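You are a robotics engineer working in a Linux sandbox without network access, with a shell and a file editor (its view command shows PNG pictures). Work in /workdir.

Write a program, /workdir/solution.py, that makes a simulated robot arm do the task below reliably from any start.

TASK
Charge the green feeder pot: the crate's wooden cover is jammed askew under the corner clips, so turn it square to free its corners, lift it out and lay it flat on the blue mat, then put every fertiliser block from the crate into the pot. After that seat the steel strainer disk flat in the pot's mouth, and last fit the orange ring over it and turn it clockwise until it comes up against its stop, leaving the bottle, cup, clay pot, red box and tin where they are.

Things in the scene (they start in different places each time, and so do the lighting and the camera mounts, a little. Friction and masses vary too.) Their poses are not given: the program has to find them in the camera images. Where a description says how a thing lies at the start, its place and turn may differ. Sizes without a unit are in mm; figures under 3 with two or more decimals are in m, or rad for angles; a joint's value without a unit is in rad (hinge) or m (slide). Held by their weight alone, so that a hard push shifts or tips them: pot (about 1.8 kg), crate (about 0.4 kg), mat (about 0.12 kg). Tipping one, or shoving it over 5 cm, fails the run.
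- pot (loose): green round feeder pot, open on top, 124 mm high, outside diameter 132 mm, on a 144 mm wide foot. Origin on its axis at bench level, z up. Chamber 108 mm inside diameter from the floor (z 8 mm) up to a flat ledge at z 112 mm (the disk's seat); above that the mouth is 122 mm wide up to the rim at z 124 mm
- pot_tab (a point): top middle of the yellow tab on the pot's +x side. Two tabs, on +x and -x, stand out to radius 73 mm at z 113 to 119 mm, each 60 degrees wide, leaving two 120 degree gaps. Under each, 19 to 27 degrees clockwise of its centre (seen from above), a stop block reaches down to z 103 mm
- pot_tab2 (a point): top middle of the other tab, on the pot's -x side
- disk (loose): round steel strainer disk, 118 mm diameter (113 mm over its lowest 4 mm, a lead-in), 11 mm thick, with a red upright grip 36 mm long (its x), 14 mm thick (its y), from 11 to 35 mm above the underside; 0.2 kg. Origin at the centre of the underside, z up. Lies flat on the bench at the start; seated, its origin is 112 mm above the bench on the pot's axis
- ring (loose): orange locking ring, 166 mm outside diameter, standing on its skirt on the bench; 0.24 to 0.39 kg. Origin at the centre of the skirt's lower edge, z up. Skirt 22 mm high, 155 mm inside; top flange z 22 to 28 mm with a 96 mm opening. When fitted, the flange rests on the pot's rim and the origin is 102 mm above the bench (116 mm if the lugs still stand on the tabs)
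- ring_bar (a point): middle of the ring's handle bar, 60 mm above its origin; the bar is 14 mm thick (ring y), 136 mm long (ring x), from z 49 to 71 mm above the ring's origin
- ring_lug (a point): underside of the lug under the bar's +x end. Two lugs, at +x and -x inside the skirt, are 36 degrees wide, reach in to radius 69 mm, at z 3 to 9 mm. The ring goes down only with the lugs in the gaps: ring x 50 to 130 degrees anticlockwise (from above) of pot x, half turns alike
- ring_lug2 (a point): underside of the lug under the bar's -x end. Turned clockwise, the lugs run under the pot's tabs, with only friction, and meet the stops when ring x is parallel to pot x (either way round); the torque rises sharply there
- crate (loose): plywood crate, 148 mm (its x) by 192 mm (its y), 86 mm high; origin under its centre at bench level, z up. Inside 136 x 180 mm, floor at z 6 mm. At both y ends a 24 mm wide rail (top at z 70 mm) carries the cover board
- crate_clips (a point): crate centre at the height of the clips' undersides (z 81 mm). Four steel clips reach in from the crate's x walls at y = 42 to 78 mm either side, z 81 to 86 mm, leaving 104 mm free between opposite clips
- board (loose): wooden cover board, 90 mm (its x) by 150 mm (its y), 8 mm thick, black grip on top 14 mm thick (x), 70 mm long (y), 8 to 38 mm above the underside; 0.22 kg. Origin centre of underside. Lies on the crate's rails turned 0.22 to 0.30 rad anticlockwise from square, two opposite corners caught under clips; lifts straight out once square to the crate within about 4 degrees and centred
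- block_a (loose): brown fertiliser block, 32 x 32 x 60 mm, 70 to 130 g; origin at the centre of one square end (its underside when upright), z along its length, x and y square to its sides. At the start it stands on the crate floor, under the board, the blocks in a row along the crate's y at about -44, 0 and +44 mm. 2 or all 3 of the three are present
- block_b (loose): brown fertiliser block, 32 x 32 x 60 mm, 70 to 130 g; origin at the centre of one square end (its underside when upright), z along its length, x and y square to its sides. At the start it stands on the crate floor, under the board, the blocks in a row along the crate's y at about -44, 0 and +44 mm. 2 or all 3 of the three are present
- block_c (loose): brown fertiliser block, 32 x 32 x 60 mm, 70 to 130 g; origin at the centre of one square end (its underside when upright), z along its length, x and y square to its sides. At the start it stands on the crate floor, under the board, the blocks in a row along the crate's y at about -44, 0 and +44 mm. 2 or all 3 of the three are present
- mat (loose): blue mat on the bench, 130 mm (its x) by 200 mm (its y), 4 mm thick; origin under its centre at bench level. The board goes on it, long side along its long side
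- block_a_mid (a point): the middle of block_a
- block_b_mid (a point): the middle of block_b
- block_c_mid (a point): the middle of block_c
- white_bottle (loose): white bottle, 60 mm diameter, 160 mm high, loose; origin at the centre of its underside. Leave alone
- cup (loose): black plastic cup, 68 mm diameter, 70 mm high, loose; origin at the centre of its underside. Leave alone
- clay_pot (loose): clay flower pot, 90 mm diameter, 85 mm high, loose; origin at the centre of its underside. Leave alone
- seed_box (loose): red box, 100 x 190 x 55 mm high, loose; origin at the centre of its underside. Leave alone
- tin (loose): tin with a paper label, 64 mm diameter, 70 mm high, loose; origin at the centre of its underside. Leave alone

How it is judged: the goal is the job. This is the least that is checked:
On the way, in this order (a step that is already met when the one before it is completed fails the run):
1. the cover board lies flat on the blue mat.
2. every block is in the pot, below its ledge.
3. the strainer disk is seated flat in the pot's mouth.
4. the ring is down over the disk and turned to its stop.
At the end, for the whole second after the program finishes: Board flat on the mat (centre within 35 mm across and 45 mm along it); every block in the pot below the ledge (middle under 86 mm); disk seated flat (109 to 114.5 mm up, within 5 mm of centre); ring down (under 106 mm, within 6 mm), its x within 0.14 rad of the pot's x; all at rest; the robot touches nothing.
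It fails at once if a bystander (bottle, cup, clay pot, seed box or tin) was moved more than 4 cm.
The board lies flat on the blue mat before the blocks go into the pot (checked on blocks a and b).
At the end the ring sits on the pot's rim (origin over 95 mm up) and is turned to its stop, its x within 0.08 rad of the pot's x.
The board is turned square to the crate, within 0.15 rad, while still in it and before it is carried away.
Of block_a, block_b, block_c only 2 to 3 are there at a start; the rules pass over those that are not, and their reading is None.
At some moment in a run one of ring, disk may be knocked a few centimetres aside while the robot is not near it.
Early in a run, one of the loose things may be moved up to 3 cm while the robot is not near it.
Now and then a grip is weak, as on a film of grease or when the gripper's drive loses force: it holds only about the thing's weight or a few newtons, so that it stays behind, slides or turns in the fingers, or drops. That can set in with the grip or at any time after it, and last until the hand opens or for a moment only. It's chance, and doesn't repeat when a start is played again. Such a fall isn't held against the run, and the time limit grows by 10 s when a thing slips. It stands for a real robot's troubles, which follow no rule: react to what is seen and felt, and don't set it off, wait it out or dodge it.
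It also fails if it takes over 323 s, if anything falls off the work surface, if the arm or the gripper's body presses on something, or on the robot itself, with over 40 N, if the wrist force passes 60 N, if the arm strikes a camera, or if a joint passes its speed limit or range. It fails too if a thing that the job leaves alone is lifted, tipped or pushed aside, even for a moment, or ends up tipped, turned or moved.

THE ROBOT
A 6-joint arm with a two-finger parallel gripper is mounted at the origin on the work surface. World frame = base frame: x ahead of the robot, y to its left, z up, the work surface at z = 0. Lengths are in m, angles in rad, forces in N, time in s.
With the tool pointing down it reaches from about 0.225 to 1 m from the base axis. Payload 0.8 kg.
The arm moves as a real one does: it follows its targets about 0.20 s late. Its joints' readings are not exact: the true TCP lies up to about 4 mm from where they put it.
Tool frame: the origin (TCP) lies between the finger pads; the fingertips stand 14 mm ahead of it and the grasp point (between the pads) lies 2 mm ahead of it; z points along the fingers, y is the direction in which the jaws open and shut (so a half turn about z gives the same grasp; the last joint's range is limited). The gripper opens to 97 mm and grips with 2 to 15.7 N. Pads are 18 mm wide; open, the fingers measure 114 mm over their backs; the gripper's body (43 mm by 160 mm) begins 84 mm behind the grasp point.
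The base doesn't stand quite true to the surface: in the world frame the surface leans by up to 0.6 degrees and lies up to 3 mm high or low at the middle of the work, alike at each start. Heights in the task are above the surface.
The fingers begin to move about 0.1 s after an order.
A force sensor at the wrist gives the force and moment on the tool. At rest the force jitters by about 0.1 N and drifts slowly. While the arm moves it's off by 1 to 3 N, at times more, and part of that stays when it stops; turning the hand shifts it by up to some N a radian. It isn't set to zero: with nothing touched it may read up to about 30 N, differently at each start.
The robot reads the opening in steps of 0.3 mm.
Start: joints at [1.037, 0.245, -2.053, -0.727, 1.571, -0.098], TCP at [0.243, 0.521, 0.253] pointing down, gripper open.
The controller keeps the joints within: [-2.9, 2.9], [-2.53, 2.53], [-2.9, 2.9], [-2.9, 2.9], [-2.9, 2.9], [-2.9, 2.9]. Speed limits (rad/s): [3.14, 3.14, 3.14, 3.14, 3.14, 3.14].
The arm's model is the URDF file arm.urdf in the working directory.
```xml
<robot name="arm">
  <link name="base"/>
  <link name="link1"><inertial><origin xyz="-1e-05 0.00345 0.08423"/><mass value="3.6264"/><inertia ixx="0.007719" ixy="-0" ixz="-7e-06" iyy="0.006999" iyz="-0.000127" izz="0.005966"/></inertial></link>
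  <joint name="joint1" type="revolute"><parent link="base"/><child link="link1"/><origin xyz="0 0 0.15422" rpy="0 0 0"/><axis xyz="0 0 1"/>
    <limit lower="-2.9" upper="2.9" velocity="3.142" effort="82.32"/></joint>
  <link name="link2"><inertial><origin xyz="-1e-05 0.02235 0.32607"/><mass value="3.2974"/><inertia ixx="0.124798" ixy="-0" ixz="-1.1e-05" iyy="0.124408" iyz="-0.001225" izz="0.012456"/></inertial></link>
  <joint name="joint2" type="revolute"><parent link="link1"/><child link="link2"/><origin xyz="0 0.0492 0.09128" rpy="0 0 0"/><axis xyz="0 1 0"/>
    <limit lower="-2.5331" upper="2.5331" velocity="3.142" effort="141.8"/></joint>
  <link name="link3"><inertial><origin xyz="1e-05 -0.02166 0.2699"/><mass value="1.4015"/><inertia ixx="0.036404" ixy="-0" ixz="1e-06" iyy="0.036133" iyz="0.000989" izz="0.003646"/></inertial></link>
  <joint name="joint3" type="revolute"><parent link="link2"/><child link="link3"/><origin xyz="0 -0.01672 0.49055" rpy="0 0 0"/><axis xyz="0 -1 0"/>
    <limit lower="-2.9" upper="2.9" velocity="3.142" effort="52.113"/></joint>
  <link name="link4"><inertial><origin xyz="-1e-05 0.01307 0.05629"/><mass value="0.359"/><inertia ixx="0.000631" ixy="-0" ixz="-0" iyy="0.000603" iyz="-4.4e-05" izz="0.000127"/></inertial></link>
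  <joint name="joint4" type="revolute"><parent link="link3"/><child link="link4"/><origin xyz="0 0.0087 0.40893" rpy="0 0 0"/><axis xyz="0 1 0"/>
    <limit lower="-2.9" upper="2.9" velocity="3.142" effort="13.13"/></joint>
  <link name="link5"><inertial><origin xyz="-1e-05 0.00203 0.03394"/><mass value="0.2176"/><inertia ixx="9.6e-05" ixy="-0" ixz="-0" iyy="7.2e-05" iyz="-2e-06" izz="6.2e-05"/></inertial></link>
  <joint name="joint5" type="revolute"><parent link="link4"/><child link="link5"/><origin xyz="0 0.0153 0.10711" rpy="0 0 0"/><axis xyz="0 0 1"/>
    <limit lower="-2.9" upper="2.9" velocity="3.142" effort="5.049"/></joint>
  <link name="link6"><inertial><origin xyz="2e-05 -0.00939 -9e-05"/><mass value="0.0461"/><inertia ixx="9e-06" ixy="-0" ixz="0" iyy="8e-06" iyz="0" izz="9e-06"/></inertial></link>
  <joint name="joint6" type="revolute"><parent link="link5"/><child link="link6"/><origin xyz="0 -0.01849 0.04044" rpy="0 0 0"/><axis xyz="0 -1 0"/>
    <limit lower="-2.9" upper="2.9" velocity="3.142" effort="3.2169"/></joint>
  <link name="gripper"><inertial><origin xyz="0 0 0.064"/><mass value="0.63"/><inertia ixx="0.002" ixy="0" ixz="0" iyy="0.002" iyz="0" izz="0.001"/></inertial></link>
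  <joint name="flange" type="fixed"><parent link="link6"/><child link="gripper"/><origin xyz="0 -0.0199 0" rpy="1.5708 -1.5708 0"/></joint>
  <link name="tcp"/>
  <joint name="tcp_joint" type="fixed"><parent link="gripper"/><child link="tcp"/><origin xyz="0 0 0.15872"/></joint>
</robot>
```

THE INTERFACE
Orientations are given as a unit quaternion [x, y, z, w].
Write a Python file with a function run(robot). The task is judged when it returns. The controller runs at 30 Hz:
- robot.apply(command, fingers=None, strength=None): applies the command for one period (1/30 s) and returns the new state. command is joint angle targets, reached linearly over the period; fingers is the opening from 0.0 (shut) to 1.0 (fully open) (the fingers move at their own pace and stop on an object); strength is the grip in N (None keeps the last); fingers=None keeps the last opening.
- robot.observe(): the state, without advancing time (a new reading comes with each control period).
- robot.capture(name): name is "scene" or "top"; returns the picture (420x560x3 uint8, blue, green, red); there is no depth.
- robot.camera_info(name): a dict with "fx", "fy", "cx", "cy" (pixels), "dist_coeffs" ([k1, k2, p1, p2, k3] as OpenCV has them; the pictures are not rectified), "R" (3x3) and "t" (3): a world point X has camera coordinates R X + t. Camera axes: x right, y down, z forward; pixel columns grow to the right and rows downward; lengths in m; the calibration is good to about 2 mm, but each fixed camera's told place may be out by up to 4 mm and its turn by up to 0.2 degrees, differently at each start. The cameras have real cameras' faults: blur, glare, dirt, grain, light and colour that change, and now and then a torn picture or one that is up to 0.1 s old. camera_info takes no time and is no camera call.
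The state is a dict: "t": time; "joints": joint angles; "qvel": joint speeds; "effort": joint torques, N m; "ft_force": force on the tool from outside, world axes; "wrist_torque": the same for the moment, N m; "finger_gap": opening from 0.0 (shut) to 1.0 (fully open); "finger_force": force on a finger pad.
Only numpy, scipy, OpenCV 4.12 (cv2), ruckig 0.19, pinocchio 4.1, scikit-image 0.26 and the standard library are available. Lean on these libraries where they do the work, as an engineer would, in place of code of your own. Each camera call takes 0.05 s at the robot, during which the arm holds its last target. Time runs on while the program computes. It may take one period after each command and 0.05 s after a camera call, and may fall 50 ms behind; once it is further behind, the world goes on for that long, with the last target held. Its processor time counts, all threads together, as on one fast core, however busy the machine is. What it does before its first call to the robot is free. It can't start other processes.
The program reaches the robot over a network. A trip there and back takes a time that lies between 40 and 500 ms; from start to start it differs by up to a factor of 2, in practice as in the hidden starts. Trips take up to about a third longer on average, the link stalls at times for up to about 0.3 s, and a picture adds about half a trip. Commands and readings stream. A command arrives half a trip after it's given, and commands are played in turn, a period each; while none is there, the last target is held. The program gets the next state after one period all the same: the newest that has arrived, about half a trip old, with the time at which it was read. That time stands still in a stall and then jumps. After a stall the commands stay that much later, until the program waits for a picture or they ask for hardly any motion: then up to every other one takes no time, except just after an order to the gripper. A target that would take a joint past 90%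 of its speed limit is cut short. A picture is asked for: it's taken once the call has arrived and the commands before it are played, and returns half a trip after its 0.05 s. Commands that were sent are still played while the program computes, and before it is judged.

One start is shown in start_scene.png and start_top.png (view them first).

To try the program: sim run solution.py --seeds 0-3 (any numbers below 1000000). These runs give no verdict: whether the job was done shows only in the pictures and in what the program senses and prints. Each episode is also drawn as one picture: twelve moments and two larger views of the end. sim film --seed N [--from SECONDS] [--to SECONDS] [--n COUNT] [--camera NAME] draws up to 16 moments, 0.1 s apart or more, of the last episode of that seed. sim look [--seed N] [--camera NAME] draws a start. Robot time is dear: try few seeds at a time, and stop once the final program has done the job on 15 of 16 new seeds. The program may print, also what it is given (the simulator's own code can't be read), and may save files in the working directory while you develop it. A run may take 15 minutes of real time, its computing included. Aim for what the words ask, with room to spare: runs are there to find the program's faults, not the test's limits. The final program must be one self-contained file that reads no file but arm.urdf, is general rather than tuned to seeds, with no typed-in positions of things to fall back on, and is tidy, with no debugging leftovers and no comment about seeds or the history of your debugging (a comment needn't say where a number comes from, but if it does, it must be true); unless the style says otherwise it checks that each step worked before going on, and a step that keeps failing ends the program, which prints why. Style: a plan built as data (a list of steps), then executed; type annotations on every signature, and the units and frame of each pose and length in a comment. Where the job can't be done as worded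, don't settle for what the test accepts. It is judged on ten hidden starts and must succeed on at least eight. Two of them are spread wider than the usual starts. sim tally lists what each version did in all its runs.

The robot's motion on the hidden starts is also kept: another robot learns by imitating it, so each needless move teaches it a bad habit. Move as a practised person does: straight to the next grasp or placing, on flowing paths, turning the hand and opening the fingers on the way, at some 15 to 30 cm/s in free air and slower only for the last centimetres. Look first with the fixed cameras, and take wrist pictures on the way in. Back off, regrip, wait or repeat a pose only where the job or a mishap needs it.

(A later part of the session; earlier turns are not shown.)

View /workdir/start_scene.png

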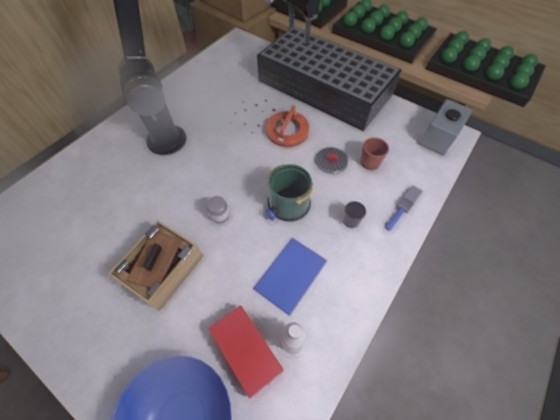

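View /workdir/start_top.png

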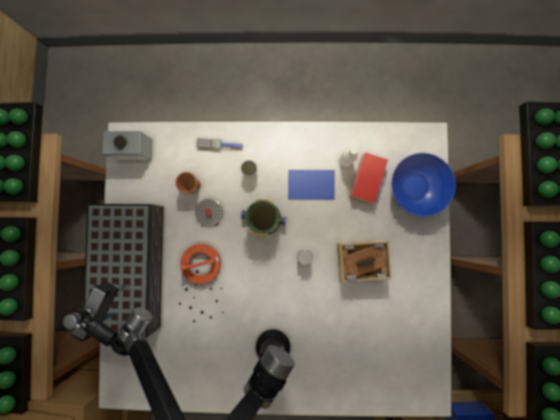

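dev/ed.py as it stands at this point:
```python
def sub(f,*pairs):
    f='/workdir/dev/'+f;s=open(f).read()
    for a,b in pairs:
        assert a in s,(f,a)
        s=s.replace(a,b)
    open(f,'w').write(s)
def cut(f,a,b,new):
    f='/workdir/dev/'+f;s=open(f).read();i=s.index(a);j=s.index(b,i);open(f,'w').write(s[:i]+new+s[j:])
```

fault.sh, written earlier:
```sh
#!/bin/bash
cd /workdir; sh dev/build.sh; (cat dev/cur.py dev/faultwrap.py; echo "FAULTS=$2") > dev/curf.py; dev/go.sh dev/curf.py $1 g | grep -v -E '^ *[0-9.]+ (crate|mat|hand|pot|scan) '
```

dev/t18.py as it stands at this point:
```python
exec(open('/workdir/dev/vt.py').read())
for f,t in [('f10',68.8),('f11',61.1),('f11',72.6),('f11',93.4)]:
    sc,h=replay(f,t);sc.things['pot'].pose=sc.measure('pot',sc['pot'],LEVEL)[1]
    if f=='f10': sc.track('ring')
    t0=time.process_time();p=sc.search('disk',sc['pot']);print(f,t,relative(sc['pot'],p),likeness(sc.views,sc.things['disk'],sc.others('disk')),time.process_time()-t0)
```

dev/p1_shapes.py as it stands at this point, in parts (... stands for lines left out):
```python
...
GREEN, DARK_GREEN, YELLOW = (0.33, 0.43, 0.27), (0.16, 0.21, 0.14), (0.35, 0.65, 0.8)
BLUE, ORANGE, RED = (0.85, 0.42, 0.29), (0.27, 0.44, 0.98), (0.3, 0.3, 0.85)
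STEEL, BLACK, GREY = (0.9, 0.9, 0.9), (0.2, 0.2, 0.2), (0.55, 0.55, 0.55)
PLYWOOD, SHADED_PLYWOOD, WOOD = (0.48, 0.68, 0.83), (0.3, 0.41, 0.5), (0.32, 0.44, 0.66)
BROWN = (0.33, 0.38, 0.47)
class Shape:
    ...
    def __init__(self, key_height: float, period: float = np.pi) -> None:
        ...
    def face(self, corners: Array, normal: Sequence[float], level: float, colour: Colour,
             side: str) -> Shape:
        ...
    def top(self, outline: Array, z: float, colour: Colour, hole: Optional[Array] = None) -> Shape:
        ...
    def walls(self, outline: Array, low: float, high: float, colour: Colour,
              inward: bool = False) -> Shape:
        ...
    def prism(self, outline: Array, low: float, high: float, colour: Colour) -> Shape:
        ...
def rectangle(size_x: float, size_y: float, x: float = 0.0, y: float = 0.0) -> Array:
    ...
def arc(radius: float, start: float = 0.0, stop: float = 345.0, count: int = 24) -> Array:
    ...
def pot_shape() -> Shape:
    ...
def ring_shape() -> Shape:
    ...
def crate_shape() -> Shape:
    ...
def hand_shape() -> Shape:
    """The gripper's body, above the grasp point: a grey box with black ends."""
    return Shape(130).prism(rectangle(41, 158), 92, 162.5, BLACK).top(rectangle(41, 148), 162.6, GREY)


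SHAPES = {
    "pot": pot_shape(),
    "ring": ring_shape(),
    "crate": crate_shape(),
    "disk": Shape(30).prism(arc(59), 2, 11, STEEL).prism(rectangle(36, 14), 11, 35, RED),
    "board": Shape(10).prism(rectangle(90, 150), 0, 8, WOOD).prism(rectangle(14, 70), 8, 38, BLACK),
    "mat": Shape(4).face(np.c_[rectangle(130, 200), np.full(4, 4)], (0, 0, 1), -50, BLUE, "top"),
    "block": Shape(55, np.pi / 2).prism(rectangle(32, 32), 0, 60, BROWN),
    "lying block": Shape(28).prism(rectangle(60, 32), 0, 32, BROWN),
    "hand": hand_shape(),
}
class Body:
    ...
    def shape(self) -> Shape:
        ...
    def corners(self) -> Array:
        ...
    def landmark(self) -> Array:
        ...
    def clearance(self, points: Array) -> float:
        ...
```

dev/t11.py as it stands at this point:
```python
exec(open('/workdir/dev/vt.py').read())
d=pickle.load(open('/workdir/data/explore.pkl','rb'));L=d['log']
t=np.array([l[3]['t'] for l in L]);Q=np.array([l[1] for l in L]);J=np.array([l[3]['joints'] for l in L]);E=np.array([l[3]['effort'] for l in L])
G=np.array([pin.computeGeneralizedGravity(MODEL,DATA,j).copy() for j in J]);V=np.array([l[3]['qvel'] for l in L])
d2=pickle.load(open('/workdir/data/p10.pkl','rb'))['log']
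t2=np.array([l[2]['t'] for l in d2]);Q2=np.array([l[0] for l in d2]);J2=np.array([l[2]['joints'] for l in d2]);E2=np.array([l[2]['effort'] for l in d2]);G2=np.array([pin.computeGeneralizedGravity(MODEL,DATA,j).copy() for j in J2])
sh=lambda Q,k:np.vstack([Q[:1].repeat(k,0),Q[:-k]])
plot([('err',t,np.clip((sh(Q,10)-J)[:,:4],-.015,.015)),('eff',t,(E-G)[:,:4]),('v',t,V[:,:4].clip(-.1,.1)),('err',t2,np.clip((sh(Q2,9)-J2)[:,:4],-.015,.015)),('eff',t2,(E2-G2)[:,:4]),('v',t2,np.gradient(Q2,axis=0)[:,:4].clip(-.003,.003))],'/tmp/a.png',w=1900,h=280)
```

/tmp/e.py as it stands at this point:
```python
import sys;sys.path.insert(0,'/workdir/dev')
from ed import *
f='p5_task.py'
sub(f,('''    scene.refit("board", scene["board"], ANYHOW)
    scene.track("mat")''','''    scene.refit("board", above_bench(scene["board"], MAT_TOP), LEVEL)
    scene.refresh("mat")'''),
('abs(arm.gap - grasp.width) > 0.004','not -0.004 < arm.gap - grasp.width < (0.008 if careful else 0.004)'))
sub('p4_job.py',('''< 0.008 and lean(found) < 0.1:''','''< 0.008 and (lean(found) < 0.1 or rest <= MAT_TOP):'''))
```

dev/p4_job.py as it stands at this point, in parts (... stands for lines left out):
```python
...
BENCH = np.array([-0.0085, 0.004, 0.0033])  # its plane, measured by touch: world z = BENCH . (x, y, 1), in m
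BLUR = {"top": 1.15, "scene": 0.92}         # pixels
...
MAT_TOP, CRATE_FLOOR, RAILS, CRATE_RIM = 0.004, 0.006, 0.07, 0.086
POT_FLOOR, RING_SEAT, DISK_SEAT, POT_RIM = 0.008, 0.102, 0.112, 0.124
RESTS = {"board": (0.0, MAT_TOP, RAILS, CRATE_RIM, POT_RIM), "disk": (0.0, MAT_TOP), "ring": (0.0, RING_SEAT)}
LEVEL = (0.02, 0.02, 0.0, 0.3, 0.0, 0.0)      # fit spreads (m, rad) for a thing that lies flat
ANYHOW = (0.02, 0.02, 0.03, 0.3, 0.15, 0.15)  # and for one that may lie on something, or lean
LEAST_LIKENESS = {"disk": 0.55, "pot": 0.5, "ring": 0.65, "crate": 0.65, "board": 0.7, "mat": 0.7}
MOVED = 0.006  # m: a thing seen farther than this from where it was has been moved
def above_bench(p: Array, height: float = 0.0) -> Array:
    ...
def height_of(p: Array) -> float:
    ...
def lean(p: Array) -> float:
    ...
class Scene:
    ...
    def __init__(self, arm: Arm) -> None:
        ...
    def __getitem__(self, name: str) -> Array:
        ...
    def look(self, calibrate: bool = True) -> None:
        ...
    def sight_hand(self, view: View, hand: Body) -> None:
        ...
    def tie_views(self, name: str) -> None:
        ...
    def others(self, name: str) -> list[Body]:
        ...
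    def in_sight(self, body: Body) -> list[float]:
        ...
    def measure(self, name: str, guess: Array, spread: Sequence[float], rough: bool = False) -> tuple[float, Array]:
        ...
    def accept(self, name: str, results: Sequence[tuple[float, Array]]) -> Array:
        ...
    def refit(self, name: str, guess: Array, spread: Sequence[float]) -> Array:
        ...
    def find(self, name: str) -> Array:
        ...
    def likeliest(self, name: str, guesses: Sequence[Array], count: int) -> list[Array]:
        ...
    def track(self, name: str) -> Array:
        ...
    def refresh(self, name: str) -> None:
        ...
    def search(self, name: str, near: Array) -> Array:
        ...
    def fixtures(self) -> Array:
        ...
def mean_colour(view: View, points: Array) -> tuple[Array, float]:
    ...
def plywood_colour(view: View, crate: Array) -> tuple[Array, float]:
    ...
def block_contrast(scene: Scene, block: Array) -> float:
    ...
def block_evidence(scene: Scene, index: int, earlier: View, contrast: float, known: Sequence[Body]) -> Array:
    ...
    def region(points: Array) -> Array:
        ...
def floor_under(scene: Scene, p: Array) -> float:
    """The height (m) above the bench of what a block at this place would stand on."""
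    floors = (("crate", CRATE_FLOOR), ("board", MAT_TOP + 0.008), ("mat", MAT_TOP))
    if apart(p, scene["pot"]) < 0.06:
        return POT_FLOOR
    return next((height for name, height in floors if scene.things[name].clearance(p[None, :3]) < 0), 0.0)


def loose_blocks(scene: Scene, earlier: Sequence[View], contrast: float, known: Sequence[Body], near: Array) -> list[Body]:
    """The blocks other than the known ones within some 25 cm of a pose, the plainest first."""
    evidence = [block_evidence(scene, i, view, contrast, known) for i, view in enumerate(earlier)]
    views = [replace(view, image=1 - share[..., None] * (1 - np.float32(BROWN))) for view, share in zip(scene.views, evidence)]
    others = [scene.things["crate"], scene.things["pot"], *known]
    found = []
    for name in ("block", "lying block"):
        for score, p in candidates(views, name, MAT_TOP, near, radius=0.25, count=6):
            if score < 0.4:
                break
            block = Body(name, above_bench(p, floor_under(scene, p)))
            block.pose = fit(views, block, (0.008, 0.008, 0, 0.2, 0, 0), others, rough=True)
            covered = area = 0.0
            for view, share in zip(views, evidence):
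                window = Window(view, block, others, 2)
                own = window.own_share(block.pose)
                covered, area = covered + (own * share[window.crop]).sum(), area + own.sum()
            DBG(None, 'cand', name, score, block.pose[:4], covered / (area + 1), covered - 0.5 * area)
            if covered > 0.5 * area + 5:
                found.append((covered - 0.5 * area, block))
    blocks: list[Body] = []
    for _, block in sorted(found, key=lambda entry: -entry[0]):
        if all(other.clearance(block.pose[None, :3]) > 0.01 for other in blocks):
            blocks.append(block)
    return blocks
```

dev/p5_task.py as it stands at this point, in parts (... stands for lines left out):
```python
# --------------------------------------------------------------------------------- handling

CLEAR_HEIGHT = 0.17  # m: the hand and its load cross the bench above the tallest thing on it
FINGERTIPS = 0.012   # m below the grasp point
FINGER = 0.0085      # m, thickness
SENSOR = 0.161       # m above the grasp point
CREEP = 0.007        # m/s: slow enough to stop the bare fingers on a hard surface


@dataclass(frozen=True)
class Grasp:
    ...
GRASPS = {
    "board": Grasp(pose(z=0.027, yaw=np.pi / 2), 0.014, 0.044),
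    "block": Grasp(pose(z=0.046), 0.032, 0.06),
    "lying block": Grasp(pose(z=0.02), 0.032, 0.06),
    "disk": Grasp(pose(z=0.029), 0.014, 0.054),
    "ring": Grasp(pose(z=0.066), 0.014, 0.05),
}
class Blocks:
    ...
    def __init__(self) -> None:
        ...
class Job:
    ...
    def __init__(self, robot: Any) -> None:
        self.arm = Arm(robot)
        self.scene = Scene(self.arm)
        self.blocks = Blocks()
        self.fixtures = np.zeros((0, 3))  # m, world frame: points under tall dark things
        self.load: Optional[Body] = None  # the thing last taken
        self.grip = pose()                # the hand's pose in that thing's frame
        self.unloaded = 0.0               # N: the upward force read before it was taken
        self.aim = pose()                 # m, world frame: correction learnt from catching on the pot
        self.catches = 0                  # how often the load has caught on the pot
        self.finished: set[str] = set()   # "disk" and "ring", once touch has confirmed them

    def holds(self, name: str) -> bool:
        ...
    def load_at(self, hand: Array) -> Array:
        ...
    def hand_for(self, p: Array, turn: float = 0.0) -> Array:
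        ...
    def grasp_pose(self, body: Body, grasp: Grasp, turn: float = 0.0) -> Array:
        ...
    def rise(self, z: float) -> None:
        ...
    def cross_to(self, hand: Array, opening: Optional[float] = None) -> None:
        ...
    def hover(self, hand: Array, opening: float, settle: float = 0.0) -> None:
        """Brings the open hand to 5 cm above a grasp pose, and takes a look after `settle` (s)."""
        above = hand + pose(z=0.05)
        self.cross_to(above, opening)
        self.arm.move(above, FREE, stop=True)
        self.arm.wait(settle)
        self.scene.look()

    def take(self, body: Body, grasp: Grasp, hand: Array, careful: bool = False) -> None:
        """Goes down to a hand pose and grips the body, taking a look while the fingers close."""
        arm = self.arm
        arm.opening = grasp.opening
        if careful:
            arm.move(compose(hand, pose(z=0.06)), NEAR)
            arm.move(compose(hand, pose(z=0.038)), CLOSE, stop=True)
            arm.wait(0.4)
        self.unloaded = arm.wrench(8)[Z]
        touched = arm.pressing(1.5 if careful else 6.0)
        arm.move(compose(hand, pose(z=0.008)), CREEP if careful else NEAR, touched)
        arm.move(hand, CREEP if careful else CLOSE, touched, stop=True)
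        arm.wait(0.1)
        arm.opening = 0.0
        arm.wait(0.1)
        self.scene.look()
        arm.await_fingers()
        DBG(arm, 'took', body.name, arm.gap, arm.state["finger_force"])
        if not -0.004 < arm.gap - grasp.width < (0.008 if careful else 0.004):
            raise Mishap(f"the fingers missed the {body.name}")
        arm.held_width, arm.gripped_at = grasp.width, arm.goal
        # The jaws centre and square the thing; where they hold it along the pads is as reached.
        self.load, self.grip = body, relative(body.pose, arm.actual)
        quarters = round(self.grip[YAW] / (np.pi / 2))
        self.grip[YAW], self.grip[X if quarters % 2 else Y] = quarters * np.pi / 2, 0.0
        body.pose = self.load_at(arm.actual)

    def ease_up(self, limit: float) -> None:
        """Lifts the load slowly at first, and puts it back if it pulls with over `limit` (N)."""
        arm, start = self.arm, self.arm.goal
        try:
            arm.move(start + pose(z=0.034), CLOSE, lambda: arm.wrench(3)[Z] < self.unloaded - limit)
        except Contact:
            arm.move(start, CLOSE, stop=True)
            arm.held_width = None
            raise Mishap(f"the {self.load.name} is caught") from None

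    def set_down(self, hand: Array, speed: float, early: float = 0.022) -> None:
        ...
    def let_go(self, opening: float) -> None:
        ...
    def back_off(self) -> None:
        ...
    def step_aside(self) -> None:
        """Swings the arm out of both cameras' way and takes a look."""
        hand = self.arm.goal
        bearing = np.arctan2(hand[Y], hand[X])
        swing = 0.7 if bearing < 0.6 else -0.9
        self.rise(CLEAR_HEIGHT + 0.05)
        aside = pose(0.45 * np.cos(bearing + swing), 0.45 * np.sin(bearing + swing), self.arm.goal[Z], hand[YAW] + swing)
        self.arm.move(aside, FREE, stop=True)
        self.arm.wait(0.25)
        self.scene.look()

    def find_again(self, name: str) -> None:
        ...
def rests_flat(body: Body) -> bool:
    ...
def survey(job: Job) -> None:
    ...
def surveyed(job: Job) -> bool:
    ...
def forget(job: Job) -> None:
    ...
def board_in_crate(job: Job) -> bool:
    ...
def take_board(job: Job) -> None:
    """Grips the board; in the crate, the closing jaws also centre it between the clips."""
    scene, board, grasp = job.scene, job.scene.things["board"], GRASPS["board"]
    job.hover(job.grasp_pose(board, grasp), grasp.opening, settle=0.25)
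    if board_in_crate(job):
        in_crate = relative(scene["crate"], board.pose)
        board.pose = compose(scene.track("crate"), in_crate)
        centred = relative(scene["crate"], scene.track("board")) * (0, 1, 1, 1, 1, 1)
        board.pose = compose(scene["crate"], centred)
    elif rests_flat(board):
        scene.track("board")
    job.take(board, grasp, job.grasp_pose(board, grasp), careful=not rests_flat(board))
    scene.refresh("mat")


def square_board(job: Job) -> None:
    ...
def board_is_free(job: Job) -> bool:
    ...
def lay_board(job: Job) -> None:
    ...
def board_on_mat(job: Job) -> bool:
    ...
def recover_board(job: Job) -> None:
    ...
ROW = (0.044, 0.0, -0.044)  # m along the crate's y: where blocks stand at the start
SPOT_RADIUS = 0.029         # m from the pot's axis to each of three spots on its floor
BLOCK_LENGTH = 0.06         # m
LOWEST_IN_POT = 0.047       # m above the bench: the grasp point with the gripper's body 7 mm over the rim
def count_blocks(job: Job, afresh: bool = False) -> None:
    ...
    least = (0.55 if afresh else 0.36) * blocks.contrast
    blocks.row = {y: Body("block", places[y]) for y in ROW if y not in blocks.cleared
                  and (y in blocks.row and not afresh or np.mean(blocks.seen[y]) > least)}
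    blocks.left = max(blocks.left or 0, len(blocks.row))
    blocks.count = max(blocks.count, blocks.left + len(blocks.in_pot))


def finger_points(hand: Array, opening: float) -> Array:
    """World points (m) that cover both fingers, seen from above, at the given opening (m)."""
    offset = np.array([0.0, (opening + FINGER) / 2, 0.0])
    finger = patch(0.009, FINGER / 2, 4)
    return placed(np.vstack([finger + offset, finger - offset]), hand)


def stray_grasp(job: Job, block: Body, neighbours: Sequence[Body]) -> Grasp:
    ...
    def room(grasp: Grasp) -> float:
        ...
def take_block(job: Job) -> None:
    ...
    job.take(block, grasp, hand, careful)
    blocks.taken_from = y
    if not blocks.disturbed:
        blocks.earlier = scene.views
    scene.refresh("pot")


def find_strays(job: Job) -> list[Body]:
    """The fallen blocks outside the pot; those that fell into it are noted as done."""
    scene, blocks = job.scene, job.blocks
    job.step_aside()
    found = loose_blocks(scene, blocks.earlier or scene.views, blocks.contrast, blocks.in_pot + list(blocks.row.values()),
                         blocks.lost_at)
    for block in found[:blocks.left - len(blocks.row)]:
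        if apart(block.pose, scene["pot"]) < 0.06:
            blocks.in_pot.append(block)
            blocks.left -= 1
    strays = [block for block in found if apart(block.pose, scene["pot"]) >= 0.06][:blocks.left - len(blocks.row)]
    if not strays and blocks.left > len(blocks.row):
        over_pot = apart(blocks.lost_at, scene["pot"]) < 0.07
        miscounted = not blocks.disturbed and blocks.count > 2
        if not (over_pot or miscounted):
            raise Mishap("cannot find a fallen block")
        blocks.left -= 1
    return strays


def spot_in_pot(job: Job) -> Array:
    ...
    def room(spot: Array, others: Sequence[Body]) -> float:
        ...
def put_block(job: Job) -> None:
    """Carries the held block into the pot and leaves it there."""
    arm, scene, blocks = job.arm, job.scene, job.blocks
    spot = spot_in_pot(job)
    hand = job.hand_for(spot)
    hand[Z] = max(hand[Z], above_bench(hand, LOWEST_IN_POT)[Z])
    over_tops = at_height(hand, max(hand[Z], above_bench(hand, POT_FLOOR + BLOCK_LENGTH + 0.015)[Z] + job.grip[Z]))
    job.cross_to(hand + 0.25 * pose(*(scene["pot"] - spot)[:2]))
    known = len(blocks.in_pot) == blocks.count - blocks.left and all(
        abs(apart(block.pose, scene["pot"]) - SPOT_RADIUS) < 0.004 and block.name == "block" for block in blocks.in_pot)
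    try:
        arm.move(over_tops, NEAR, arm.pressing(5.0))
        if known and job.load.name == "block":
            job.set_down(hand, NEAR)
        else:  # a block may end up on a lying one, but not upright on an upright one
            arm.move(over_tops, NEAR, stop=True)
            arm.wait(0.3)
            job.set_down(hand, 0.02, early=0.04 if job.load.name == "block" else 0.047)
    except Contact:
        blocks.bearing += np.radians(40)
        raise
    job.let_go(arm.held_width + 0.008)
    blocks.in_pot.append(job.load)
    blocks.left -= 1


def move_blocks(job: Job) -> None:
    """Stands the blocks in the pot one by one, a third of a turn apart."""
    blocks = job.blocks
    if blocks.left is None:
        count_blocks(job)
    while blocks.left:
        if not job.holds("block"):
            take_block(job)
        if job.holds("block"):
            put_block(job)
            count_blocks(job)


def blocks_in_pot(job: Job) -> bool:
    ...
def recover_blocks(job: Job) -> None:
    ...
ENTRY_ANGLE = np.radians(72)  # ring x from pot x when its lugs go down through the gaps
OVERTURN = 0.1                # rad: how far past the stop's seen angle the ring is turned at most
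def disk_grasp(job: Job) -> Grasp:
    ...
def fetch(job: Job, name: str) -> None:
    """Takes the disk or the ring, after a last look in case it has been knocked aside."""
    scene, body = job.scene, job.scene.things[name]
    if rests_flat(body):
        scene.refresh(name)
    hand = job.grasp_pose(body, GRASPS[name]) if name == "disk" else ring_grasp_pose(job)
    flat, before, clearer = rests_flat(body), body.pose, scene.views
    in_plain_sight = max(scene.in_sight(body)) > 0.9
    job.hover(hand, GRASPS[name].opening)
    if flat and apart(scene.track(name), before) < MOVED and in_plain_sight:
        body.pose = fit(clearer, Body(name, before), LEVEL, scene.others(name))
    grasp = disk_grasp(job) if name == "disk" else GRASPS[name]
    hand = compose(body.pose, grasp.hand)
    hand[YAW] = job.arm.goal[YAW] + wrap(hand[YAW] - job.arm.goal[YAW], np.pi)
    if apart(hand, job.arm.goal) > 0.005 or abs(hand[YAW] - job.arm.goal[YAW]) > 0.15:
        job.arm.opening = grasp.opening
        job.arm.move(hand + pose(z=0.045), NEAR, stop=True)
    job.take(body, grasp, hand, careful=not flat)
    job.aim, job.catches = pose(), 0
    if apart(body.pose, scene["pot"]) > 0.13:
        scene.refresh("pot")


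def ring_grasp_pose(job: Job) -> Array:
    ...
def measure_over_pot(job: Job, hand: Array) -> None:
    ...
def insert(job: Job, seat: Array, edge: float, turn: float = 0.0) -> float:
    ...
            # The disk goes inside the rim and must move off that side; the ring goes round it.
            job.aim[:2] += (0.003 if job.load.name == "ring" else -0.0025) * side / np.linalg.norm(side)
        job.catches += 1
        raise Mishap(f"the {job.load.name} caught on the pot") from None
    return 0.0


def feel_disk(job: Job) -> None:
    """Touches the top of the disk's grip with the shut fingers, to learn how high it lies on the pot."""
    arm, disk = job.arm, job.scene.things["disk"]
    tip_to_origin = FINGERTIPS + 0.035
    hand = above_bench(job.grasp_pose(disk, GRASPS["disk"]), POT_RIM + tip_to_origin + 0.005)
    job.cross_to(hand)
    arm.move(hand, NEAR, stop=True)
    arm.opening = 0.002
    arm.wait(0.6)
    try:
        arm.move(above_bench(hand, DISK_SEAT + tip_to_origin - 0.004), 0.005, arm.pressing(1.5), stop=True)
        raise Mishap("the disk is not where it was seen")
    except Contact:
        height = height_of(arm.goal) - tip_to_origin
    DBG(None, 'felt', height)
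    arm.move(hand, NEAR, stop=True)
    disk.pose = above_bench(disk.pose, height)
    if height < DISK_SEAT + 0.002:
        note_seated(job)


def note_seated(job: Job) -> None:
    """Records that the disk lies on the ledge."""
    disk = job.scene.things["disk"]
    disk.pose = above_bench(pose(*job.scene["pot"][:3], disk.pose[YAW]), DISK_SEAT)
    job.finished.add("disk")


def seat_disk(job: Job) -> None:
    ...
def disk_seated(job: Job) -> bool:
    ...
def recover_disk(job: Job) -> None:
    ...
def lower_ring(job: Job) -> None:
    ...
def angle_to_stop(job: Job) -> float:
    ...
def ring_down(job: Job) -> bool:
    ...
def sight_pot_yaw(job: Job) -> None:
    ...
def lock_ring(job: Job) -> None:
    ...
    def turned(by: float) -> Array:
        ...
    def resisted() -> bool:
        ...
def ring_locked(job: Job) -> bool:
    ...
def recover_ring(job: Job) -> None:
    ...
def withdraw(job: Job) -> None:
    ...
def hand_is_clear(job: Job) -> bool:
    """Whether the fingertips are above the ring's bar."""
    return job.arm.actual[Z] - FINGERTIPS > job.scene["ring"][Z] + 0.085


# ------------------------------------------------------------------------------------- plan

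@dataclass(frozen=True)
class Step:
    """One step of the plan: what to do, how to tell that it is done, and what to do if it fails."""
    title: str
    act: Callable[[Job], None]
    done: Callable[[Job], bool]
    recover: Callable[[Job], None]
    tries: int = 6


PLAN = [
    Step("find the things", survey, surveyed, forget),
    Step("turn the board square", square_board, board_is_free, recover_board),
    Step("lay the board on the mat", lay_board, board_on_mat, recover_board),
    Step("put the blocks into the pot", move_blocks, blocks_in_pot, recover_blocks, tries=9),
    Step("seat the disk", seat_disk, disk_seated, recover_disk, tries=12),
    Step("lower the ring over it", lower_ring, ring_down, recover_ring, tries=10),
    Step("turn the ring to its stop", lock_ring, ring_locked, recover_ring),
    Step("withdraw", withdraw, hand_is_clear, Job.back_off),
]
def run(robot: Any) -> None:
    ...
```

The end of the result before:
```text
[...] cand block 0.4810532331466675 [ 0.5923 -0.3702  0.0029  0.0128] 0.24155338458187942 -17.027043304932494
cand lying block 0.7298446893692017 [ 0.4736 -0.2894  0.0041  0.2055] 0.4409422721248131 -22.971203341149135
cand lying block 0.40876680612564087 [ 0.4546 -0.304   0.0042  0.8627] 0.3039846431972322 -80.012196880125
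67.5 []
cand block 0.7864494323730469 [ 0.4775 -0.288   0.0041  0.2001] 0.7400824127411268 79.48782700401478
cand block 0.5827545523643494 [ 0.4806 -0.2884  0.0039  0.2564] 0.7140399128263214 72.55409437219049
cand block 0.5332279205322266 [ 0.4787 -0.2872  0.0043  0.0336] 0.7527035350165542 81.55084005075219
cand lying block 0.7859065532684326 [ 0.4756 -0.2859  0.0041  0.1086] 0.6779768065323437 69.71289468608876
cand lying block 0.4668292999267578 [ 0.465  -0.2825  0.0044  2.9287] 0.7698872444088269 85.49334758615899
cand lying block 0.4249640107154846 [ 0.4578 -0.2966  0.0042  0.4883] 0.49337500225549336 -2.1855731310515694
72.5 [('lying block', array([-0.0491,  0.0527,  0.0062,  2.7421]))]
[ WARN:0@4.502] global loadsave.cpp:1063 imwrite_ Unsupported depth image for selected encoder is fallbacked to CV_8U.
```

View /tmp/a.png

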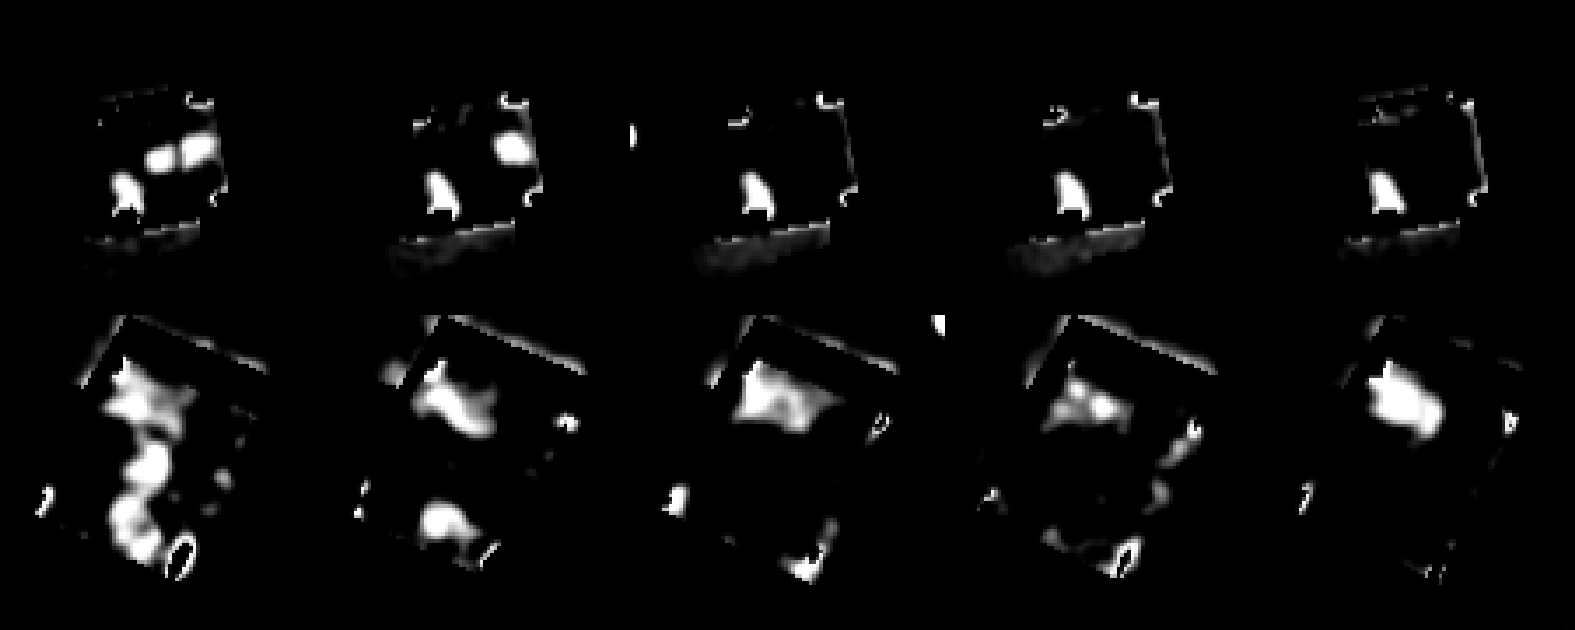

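```bash
cd /workdir; cat > dev/t30.py <<'E'
exec(open('/workdir/dev/vt.py').read())
sc,h=replay('g14',200);sc.things['board'].pose=np.array([0.6856, -0.0928, 0.0011, 0.0929, 0.004, 0.0085]);E=sc.hist[4][1];rows=[]
def gain(b,others,k):
    g=[]
    for v in sc.views:
        w=Window(v,b,others,8);clear=w.clear.reshape(-1,1);image=w.image.reshape(-1,3)*clear;r=[]
        for p in(None,b.pose):
            sh=w.shares(p,v.blur).reshape(len(clear),-1)*clear
            col=np.linalg.solve(sh.T@sh+np.eye(len(w.nominal)),sh.T@image+w.nominal);m=image-sh@col;r.append(((m-k*m.mean(1,keepdims=True))**2).sum())
        g.append(r[0]-r[1])
    return sum(g)
for t,c in ((20.2,(.476,-.289)),(29.3,(.476,-.289)),(67.5,(.476,-.289)),(72.5,(.476,-.289)),(45.3,(.547,-.126)),(29.3,(.532,-.372))):
    sc.views=min(sc.hist,key=lambda x:abs(x[0]['t']-t))[1];sc.refresh('crate');o=sc.others('');row=[]
    for name,yaws in(('block',(0,.8)),('lying block',np.arange(4)*np.pi/4)):
        R=[]
        for y in yaws:
            p=pose(*c,0,y);b=Body(name,above_bench(p,floor_under(sc,p)));b.pose=fit(sc.views,b,(.01,.01,0,.4,0,0),o,True);R.append((gain(b,o,.5),b))
        g,b=max(R,key=lambda r:r[0]);print(t,name,relative(sc['crate'],b.pose)[:4],[round(gain(b,o,k),2) for k in(0,.5,.8,1)]);row.append(show(sc.views,b,o,170))
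    rows.append(np.hstack(row))
cv2.imwrite('/tmp/a.png',np.hstack([np.vstack(rows[:3]),np.vstack(rows[3:])]))
E
python dev/t30.py
```

View /tmp/a.png

```text
20.2 block [-0.0393  0.0404  0.006  -0.3575] [np.float64(26.59), np.float64(6.76), np.float64(1.21), np.float64(0.15)]
20.2 lying block [-0.0387  0.0435  0.006  -0.1431] [np.float64(30.27), np.float64(7.7), np.float64(1.39), np.float64(0.18)]
29.3 block [-0.0333  0.0496  0.006  -0.0301] [np.float64(74.25), np.float64(18.82), np.float64(3.3), np.float64(0.34)]
29.3 lying block [-0.0398  0.048   0.006   0.1786] [np.float64(62.32), np.float64(15.79), np.float64(2.76), np.float64(0.28)]
67.5 block [-0.035   0.0484  0.006   0.1946] [np.float64(84.35), np.float64(21.45), np.float64(3.84), np.float64(0.49)]
67.5 lying block [-0.0403  0.0482  0.006   0.1556] [np.float64(82.63), np.float64(21.04), np.float64(3.79), np.float64(0.5)]
72.5 block [-0.0359  0.0478  0.006   0.2131] [np.float64(106.67), np.float64(27.07), np.float64(4.79), np.float64(0.54)]
72.5 lying block [-0.04    0.0476  0.006   0.183 ] [np.float64(109.06), np.float64(27.74), np.float64(4.98), np.float64(0.64)]
45.3 block [ 0.0595  0.1928 -0.     -0.0041] [np.float64(312.96), np.float64(80.42), np.float64(15.3), np.float64(2.9)]
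45.3 lying block [ 0.0579  0.1953 -0.      1.5512] [np.float64(391.41), np.float64(100.39), np.float64(18.9), np.float64(3.38)]
29.3 block [-0.0077 -0.0409  0.0059  0.1415] [np.float64(30.09), np.float64(7.74), np.float64(1.49), np.float64(0.3)]
29.3 lying block [-0.0024 -0.0383  0.0059 -0.1382] [np.float64(36.4), np.float64(9.45), np.float64(1.91), np.float64(0.47)]
```

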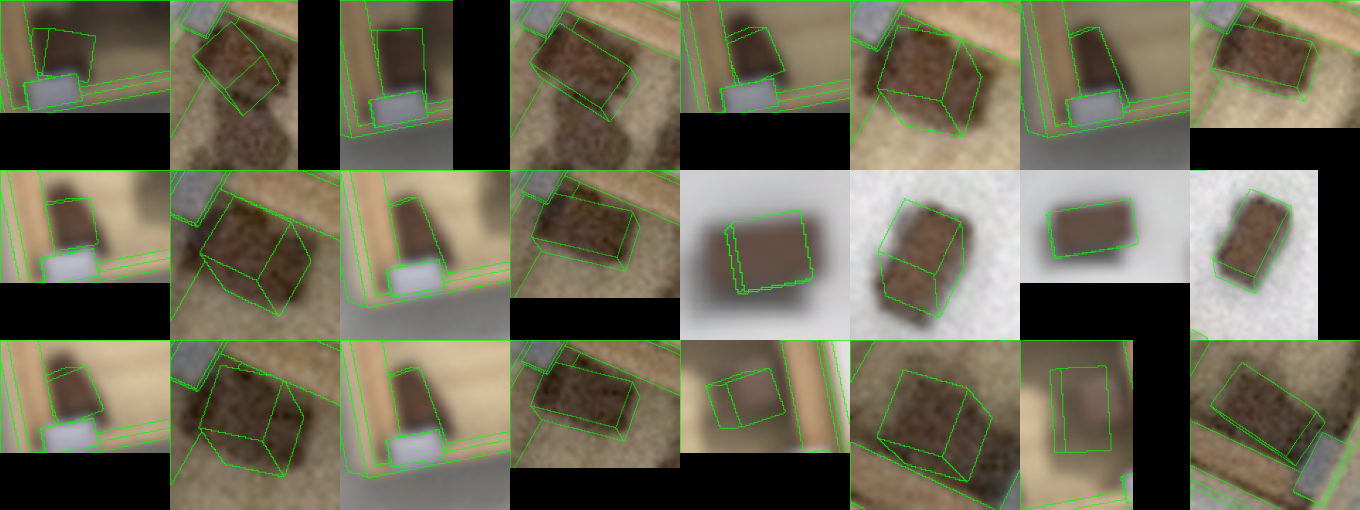

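```bash
cd /workdir; cat > /tmp/e.py <<'E'
import sys;sys.path.insert(0,'/workdir/dev')
from ed import *
f='p5_task.py'
sub('p4_job.py',('''            if covered > 0.5 * area + 5:
                found.append((covered - 0.5 * area, block))''','''            if covered > 0.4 * area + 5:
                found.append((covered - 0.4 * area, block))'''),
('''def loose_blocks(''','''def fit_block(scene: Scene, name: str, place: Array, others: Sequence[Body]) -> Body:
    """The standing or lying block that best matches the views near a place, whatever its yaw."""
    starts = [Body(name, np.r_[place[:3], yaw, place[TILT]]) for yaw in np.arange(0, SHAPES[name].period, np.pi / 4)]
    windows = [Window(view, starts[0], others, 14) for view in scene.views]
    fits = [fit(scene.views, start, (0.01, 0.01, 0, 0.4, 0, 0), others, rough=True) for start in starts]
    return Body(name, min(fits, key=lambda p: sum(window.misfit(p) for window in windows)))


def loose_blocks('''))
cut(f,'    def take(self','        self.unloaded','''    def take(self, body: Body, grasp: Grasp, hand: Array, careful: float = 0.0) -> None:
        """Goes down to a hand pose and grips the body, taking a look while the fingers close.

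        The last `careful` m are crept, for a thing whose pose is in doubt.
        """
        arm = self.arm
        arm.opening = grasp.opening
        if careful:
            arm.move(compose(hand, pose(z=careful)), NEAR, stop=True)
            arm.wait(0.5)
''')
sub(f,('''    def ease_up(''','''    def touch_top(self, hand: Array, highest: float, lowest: float) -> float:
        """Lowers the shut fingers until they touch something; returns its height (m) above the bench.

        The search runs between two such heights, at a hand pose's place and yaw.
        """
        arm, start = self.arm, above_bench(hand, highest + FINGERTIPS)
        self.cross_to(start)
        arm.move(start, NEAR, stop=True)
        arm.opening = 0.002
        arm.wait(0.6)
        try:
            arm.move(above_bench(hand, lowest + FINGERTIPS), 0.005, arm.pressing(1.5), stop=True)
        except Contact:
            DBG(None, 'felt', height_of(arm.goal) - FINGERTIPS)
            return height_of(arm.goal) - FINGERTIPS
        raise Mishap("there is nothing where it was seen")

    def ease_up('''),
('careful=not rests_flat(board))','careful=0.0 if rests_flat(board) else 0.038)'),
('careful=not flat)','careful=0.0 if flat else 0.038)'),
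('''        """Swings the arm out of both cameras' way and takes a look."""
        hand = self.arm.goal
        bearing = np.arctan2(hand[Y], hand[X])
        swing = 0.7 if bearing < 0.6 else -0.9
        self.rise(CLEAR_HEIGHT + 0.05)
        aside = pose(0.45 * np.cos(bearing + swing), 0.45 * np.sin(bearing + swing), self.arm.goal[Z], hand[YAW] + swing)
        self.arm.move(aside, FREE, stop=True)
''','''        """Swings the arm out of both cameras' way, unless it has just done so, and takes a look."""
        hand = self.arm.goal
        if apart(hand, self.aside) > 0.001:
            bearing = np.arctan2(hand[Y], hand[X])
            swing = 0.7 if bearing < 0.6 else -0.9
            self.rise(CLEAR_HEIGHT + 0.05)
            self.aside = compose(pose(z=self.arm.goal[Z], yaw=bearing + swing), pose(x=0.45, yaw=hand[YAW] - bearing))
            self.arm.move(self.aside, FREE, stop=True)
'''),
('''        self.catches = 0 ''','''        self.aside = pose()               # world frame: where the hand last stepped aside to
        self.catches = 0 '''),
("FINGER = 0.0085      # m, thickness","FINGER = 0.0085      # m, thickness at the pads"),
)
cut(f,'def feel_disk','def note_seated','''def feel_disk(job: Job) -> None:
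    """Touches the top of the disk's grip, to learn how high the disk lies on the pot."""
    disk, grip_top = job.scene.things["disk"], 0.035
    hand = job.grasp_pose(disk, GRASPS["disk"])
    height = job.touch_top(hand, POT_RIM + grip_top + 0.005, DISK_SEAT + grip_top - 0.004) - grip_top
    job.arm.move(job.arm.goal + pose(z=0.015), NEAR, stop=True)
    disk.pose = above_bench(disk.pose, height)
    if height < DISK_SEAT + 0.002:
        note_seated(job)


''')
cut(f,'def finger_points','def find_strays','''def finger_points(hand: Array, opening: float, thickness: float = FINGER) -> Array:
    """World points (m) that cover both fingers, seen from above, at the given opening (m)."""
    offset = np.array([0.0, (opening + thickness) / 2, 0.0])
    finger = patch(0.009, thickness / 2, 4)
    return placed(np.vstack([finger + offset, finger - offset]), hand)


def finger_room(job: Job, hand: Array, opening: float, neighbours: Sequence[Body]) -> float:
    """How far (m, up to 5 mm) a hand at a pose (world frame) keeps from the crate, the pot and other blocks."""
    crate = job.scene.things["crate"]
    gaps = [0.005] + [other.clearance(finger_points(hand, opening)) for other in neighbours]
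    points = finger_points(hand, opening, 0.013)  # the fingers are thicker where they pass the crate's rim
    if crate.clearance(hand[None, :3]) < 0:
        x, y, _ = np.abs((points - crate.pose[:3]) @ rotation(crate.pose)).T
        return min(gaps + [0.068 - x.max(), 0.066 - y.max(), np.maximum(0.052 - x, 0.042 - y).min()])
    return min(gaps + [crate.clearance(points), Body("hand", hand).clearance(job.scene["pot"][None, :3]) - 0.075])


def stray_grasp(job: Job, block: Body, neighbours: Sequence[Body]) -> tuple[float, Grasp]:
    """The grasp of a fallen block that leaves the fingers most room, and that room (m)."""
    usual, length = GRASPS[block.name], 2 * block.shape.corners[:, X].max()
    shifts = (0.0, 0.008, -0.008, 0.016, -0.016) if length > 0.05 else (0.0, 0.006, -0.006)
    options = [Grasp(usual.hand + pose(x=x), usual.width, usual.width + 0.016) for x in shifts]
    options += [Grasp(usual.hand + pose(y=y, yaw=np.pi / 2), length, length + 0.016) for y in (0.0, 0.006, -0.006)]
    rooms = [finger_room(job, compose(block.pose, grasp.hand), grasp.opening, neighbours) for grasp in options]
    return max(rooms), options[int(np.argmax(rooms))]


def take_stray(job: Job) -> None:
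    """Feels whether a fallen block stands or lies, and takes it or first draws it out of a corner."""
    arm, scene, crate = job.arm, job.scene, job.scene.things["crate"]
    strays = find_strays(job)
    if not strays:
        return
    place, floor = strays[0].pose, height_of(strays[0].pose)
    in_crate = crate.clearance(place[None, :3]) < 0
    outward = place - (crate.pose if in_crate else scene["pot"])
    way_out = pose(*outward[:2]) / max(np.hypot(*outward[:2]), 0.02) * (-1 if in_crate else 1)
    hand = above_bench(pose(*(place + 0.007 * way_out)[:3], np.arctan2(way_out[Y], way_out[X])))
    hand[YAW] = arm.reachable_yaw(hand)
    top = job.touch_top(hand, CRATE_RIM + 0.004 if in_crate else floor + BLOCK_LENGTH + 0.008, floor + 0.024)
    standing = top > floor + 0.05
    block = fit_block(scene, "block" if standing else "lying block", place, scene.others("") + strays[1:])
    room, grasp = stray_grasp(job, block, strays[1:])
    DBG(None, 'stray', block.name, relative(crate.pose, block.pose)[:4], room, grasp.hand[:4])
    if room < 0.001:
        arm.move(above_bench(arm.goal + 0.028 * way_out, height_of(arm.goal) - 0.0005), 0.015, arm.pressing(20.0), stop=True)
        arm.wait(0.3)
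        return
    hand = job.grasp_pose(block, grasp)
    careful = (CRATE_RIM if in_crate else top) + FINGERTIPS + 0.006 - height_of(hand)
    arm.move(at_height(arm.goal, hand[Z] + careful + 0.01), NEAR)
    job.take(block, grasp, hand, careful)


def take_from_row(job: Job) -> None:
    """Takes the next of the blocks that stand in their places in the crate."""
    scene, blocks, grasp = job.scene, job.blocks, GRASPS["block"]
    y, block = next(iter(blocks.row.items()))
    others = scene.others("") + [other for other in blocks.row.values() if other is not block]
    spread = (0.006, 0.006, 0, 0.15, 0, 0) if blocks.disturbed else (0.002, 0.002, 0, 0, 0, 0)
    place, block.pose = block.pose, fit(scene.views, block, spread, others, rough=blocks.disturbed)
    hand = job.grasp_pose(block, grasp)
    job.cross_to(hand, grasp.opening)
    del blocks.row[y]
    blocks.cleared.add(y)
    job.take(block, grasp, hand, careful=0.04 if apart(place, block.pose) > 0.007 else 0.0)
    blocks.taken_from = y
    if not blocks.disturbed:
        blocks.earlier = scene.views


''')
sub(f,('''        if not job.holds("block"):
            take_block(job)
        if job.holds("block"):
            put_block(job)''','''        if not job.holds("block"):
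            blocks.taken_from = None
            (take_from_row if blocks.row else take_stray)(job)
        if job.holds("block"):
            put_block(job)'''),
('''    arm, scene, blocks = job.arm, job.scene, job.blocks
    spot = spot_in_pot(job)''','''    arm, scene, blocks = job.arm, job.scene, job.blocks
    scene.refresh("pot")
    spot = spot_in_pot(job)'''),
('''    while blocks.left:
''','''    for _ in range(blocks.left):
'''),
('blocks_in_pot, recover_blocks, tries=9','blocks_in_pot, recover_blocks, tries=10'))
E
python /tmp/e.py; grep -n -A14 'def move_blocks' dev/p5_task.py; dev/fault.sh 14 "[('block',1,18)]"
```

```text
490:def move_blocks(job: Job) -> None:
491-    """Stands the blocks in the pot one by one, a third of a turn apart."""
492-    blocks = job.blocks
493-    if blocks.left is None:
494-        count_blocks(job)
495-    for _ in range(blocks.left):
496-        if not job.holds("block"):
497-            blocks.taken_from = None
498-            (take_from_row if blocks.row else take_stray)(job)
499-        if job.holds("block"):
500-            put_block(job)
501-            count_blocks(job)
502-
503-
504-def blocks_in_pot(job: Job) -> bool:
seed 14: ran (165.08 s, 2.81 s of it while the program computed)
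  peaks (forces smoothed over 0.04 s; joint_speed as a share of its limit): {'wrist_N': 44.06, 'joint_speed': 0.4}
  printed:
    0.77 board 0.9683 [0.5219, -0.3204, 0.0676, 0.4156, 0.004, 0.0085]
    0.97 ring 0.9793 [0.4801, 0.3102, 0.0005, 2.3219, 0.004, 0.0085]
    1.11 disk 0.9511 [0.6576, 0.2915, -0.0012, 2.6311, 0.004, 0.0085]
    5.67 board 0.9679 [0.5213, -0.3233, 0.0675, 0.4137, 0.004, 0.0085]
    7.27 took board 0.0139 15.6973
    12.07 board 0.9476 [0.6858, -0.0926, 0.0011, 0.0945, 0.004, 0.0085]
    12.12 hues [0.4292, 0.4198, 0.4103]
    15.79 took block 0.0321 15.6802
       INJECT 16.5
    17.6 s, put the blocks into the pot: it slipped out of the fingers
    20.31 hues [0.1192, 0.412, 0.3532]
    24.60 took block 0.0352 14.8931
    29.40 hues [0.1814, -0.0939, 0.3816]
    39.99 took block 0.0321 15.6926
    45.07 hues [0.1873, -0.0566, -0.0365]
    48.2 s, put the blocks into the pot: met something on the way
    51.31 hues [0.1031, -0.0174, -0.067]
    52.18 cand block 0.7943 [0.482, -0.2838, 0.0041, 0.1028] 0.6736 56.0467
    52.18 cand block 0.5164 [0.5927, -0.369, 0.0029, 0.1149] 0.2986 -13.1606
    52.24 cand lying block 0.7544 [0.4771, -0.2841, 0.0041, 0.2621] 0.5753 30.2396
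    52.24 cand lying block 0.4473 [0.4679, -0.2833, 0.0044, -0.0888] 0.6311 45.0994
    52.32 cand lying block 0.4072 [0.5872, -0.3812, 0.0029, 1.6725] 0.2707 -17.4138
    59.24 felt 0.0734
    59.29 stray block [-0.032, 0.0511, 0.006, 0.0725] -0.0097 [0.0, -0.006, 0.046, 1.5708]
    64.97 cand block 0.8148 [0.5028, -0.2786, 0.0039, 0.0183] 0.6395 43.4005
    64.97 cand block 0.6111 [0.7383, 0.0954, -0.0026, 0.0369] 0.2978 -60.7993
    64.97 cand block 0.528 [0.5755, -0.3815, 0.0029, 0.4917] 0.3192 -21.7204
    65.03 cand lying block 0.7256 [0.4957, -0.275, 0.0039, 2.5556] 0.5677 23.5058
    65.03 cand lying block 0.5248 [0.7375, 0.1124, -0.0026, 0.4084] 0.2923 -84.4498
    65.08 cand lying block 0.4067 [0.567, -0.2825, 0.0035, 1.7098] 0.2986 -46.2173
    73.38 felt 0.0661
    73.38 stray block [-0.013, 0.0519, 0.006, -0.2168] -0.0004 [0.0, -0.006, 0.046, 1.5708]
    79.14 cand block 0.7828 [0.5018, -0.2727, 0.0039, 0.2222] 0.556 16.1201
    79.14 cand block 0.461 [0.5903, -0.3669, 0.0029, 1.5537] 0.2504 -21.9566
    79.14 cand block 0.4127 [0.5673, -0.2619, 0.0035, -0.0839] 0.1588 -30.2578
    79.22 cand lying block 0.6806 [0.4916, -0.2682, 0.0039, 2.2275] 0.5388 11.5791
    87.68 felt 0.0661
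    87.68 stray block [-0.0132, 0.0534, 0.006, -0.2318] -0.0007 [0.0, -0.006, 0.046, 1.5708]
    93.33 cand block 0.8069 [0.503, -0.2758, 0.0039, 0.3908] 0.5641 20.0208
    93.33 cand block 0.469 [0.5825, -0.3669, 0.0029, 1.1508] 0.1597 -50.4275
    93.33 cand block 0.459 [0.5649, -0.2558, 0.0035, 0.3802] 0.4241 -4.9826
    93.38 cand lying block 0.6881 [0.491, -0.2667, 0.0039, 2.1158] 0.5921 25.8925
    93.38 cand lying block 0.4259 [0.5627, -0.2652, 0.0035, 2.0449] 0.3389 -23.9281
    101.28 felt 0.0682
    101.28 stray block [-0.0144, 0.0537, 0.006, 0.5555] -0.0098 [0.0, -0.006, 0.046, 1.5708]
    106.93 cand block 0.8035 [0.5039, -0.2763, 0.0039, 0.6994] 0.6652 50.6333
    106.93 cand block 0.4833 [0.591, -0.3696, 0.0029, -0.0348] 0.2882 -15.7555
    106.93 cand block 0.4763 [0.6919, -0.0903, 0.0091, 1.2332] 0.194 -98.3716
    106.98 cand lying block 0.716 [0.4929, -0.2703, 0.0039, 2.2566] 0.6595 48.7363
    115.32 felt 0.0661
    115.32 stray block [-0.0146, 0.0534, 0.006, -0.2613] -0.0022 [0.0, -0.006, 0.046, 1.5708]
    121.20 cand block 0.7464 [0.5034, -0.2772, 0.0039, 0.3125] 0.4007 -30.6998
    121.20 cand block 0.4409 [0.5659, -0.2687, 0.0035, 0.3544] 0.2614 -33.0839
    121.28 cand lying block 0.6078 [0.4936, -0.2656, 0.0039, 2.3779] 0.4238 -19.8584
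    128.88 felt 0.0695
    128.88 stray block [-0.0143, 0.0546, 0.006, -0.3384] -0.0037 [0.0, -0.006, 0.046, 1.5708]
    134.57 cand block 0.7965 [0.5059, -0.2777, 0.0039, 0.0254] 0.586 26.9041
    134.57 cand block 0.5444 [0.5877, -0.3829, 0.0029, -0.2626] 0.3582 -7.8127
    134.62 cand lying block 0.6784 [0.4915, -0.2675, 0.004, 2.2721] 0.629 36.5403
    134.62 cand lying block 0.4436 [0.5805, -0.3806, 0.0029, 1.3494] 0.2443 -28.4273
    142.86 felt 0.0661
    142.86 stray block [-0.0141, 0.0545, 0.006, -0.2836] -0.0018 [0.0, -0.006, 0.046, 1.5708]
    148.59 cand block 0.8202 [0.5136, -0.2966, 0.0037, 0.0822] 0.6323 45.0703
    148.59 cand block 0.4654 [0.4707, -0.3994, 0.0037, -0.0567] 0.1691 -35.1758
    148.65 cand block 0.4332 [0.563, -0.2478, 0.0035, 0.8661] 0.3707 -3.1618
    148.65 cand block 0.4262 [0.5941, -0.3663, 0.0029, 0.2618] 0.1914 -22.3218
    148.70 cand lying block 0.7447 [0.5039, -0.2943, 0.0038, 2.4884] 0.5163 7.5602
    157.20 felt 0.0661
    157.27 stray block [-0.0112, 0.0336, 0.0059, 0.5998] 0.005 [0.0, -0.006, 0.046, 1.5708]
    163.5 s, put the blocks into the pot: met something on the way
    Stopped: could not put the blocks into the pot: met something on the way.
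seed 14 drawn, picture: /workdir/pics/film_73_14.png
1 run
```

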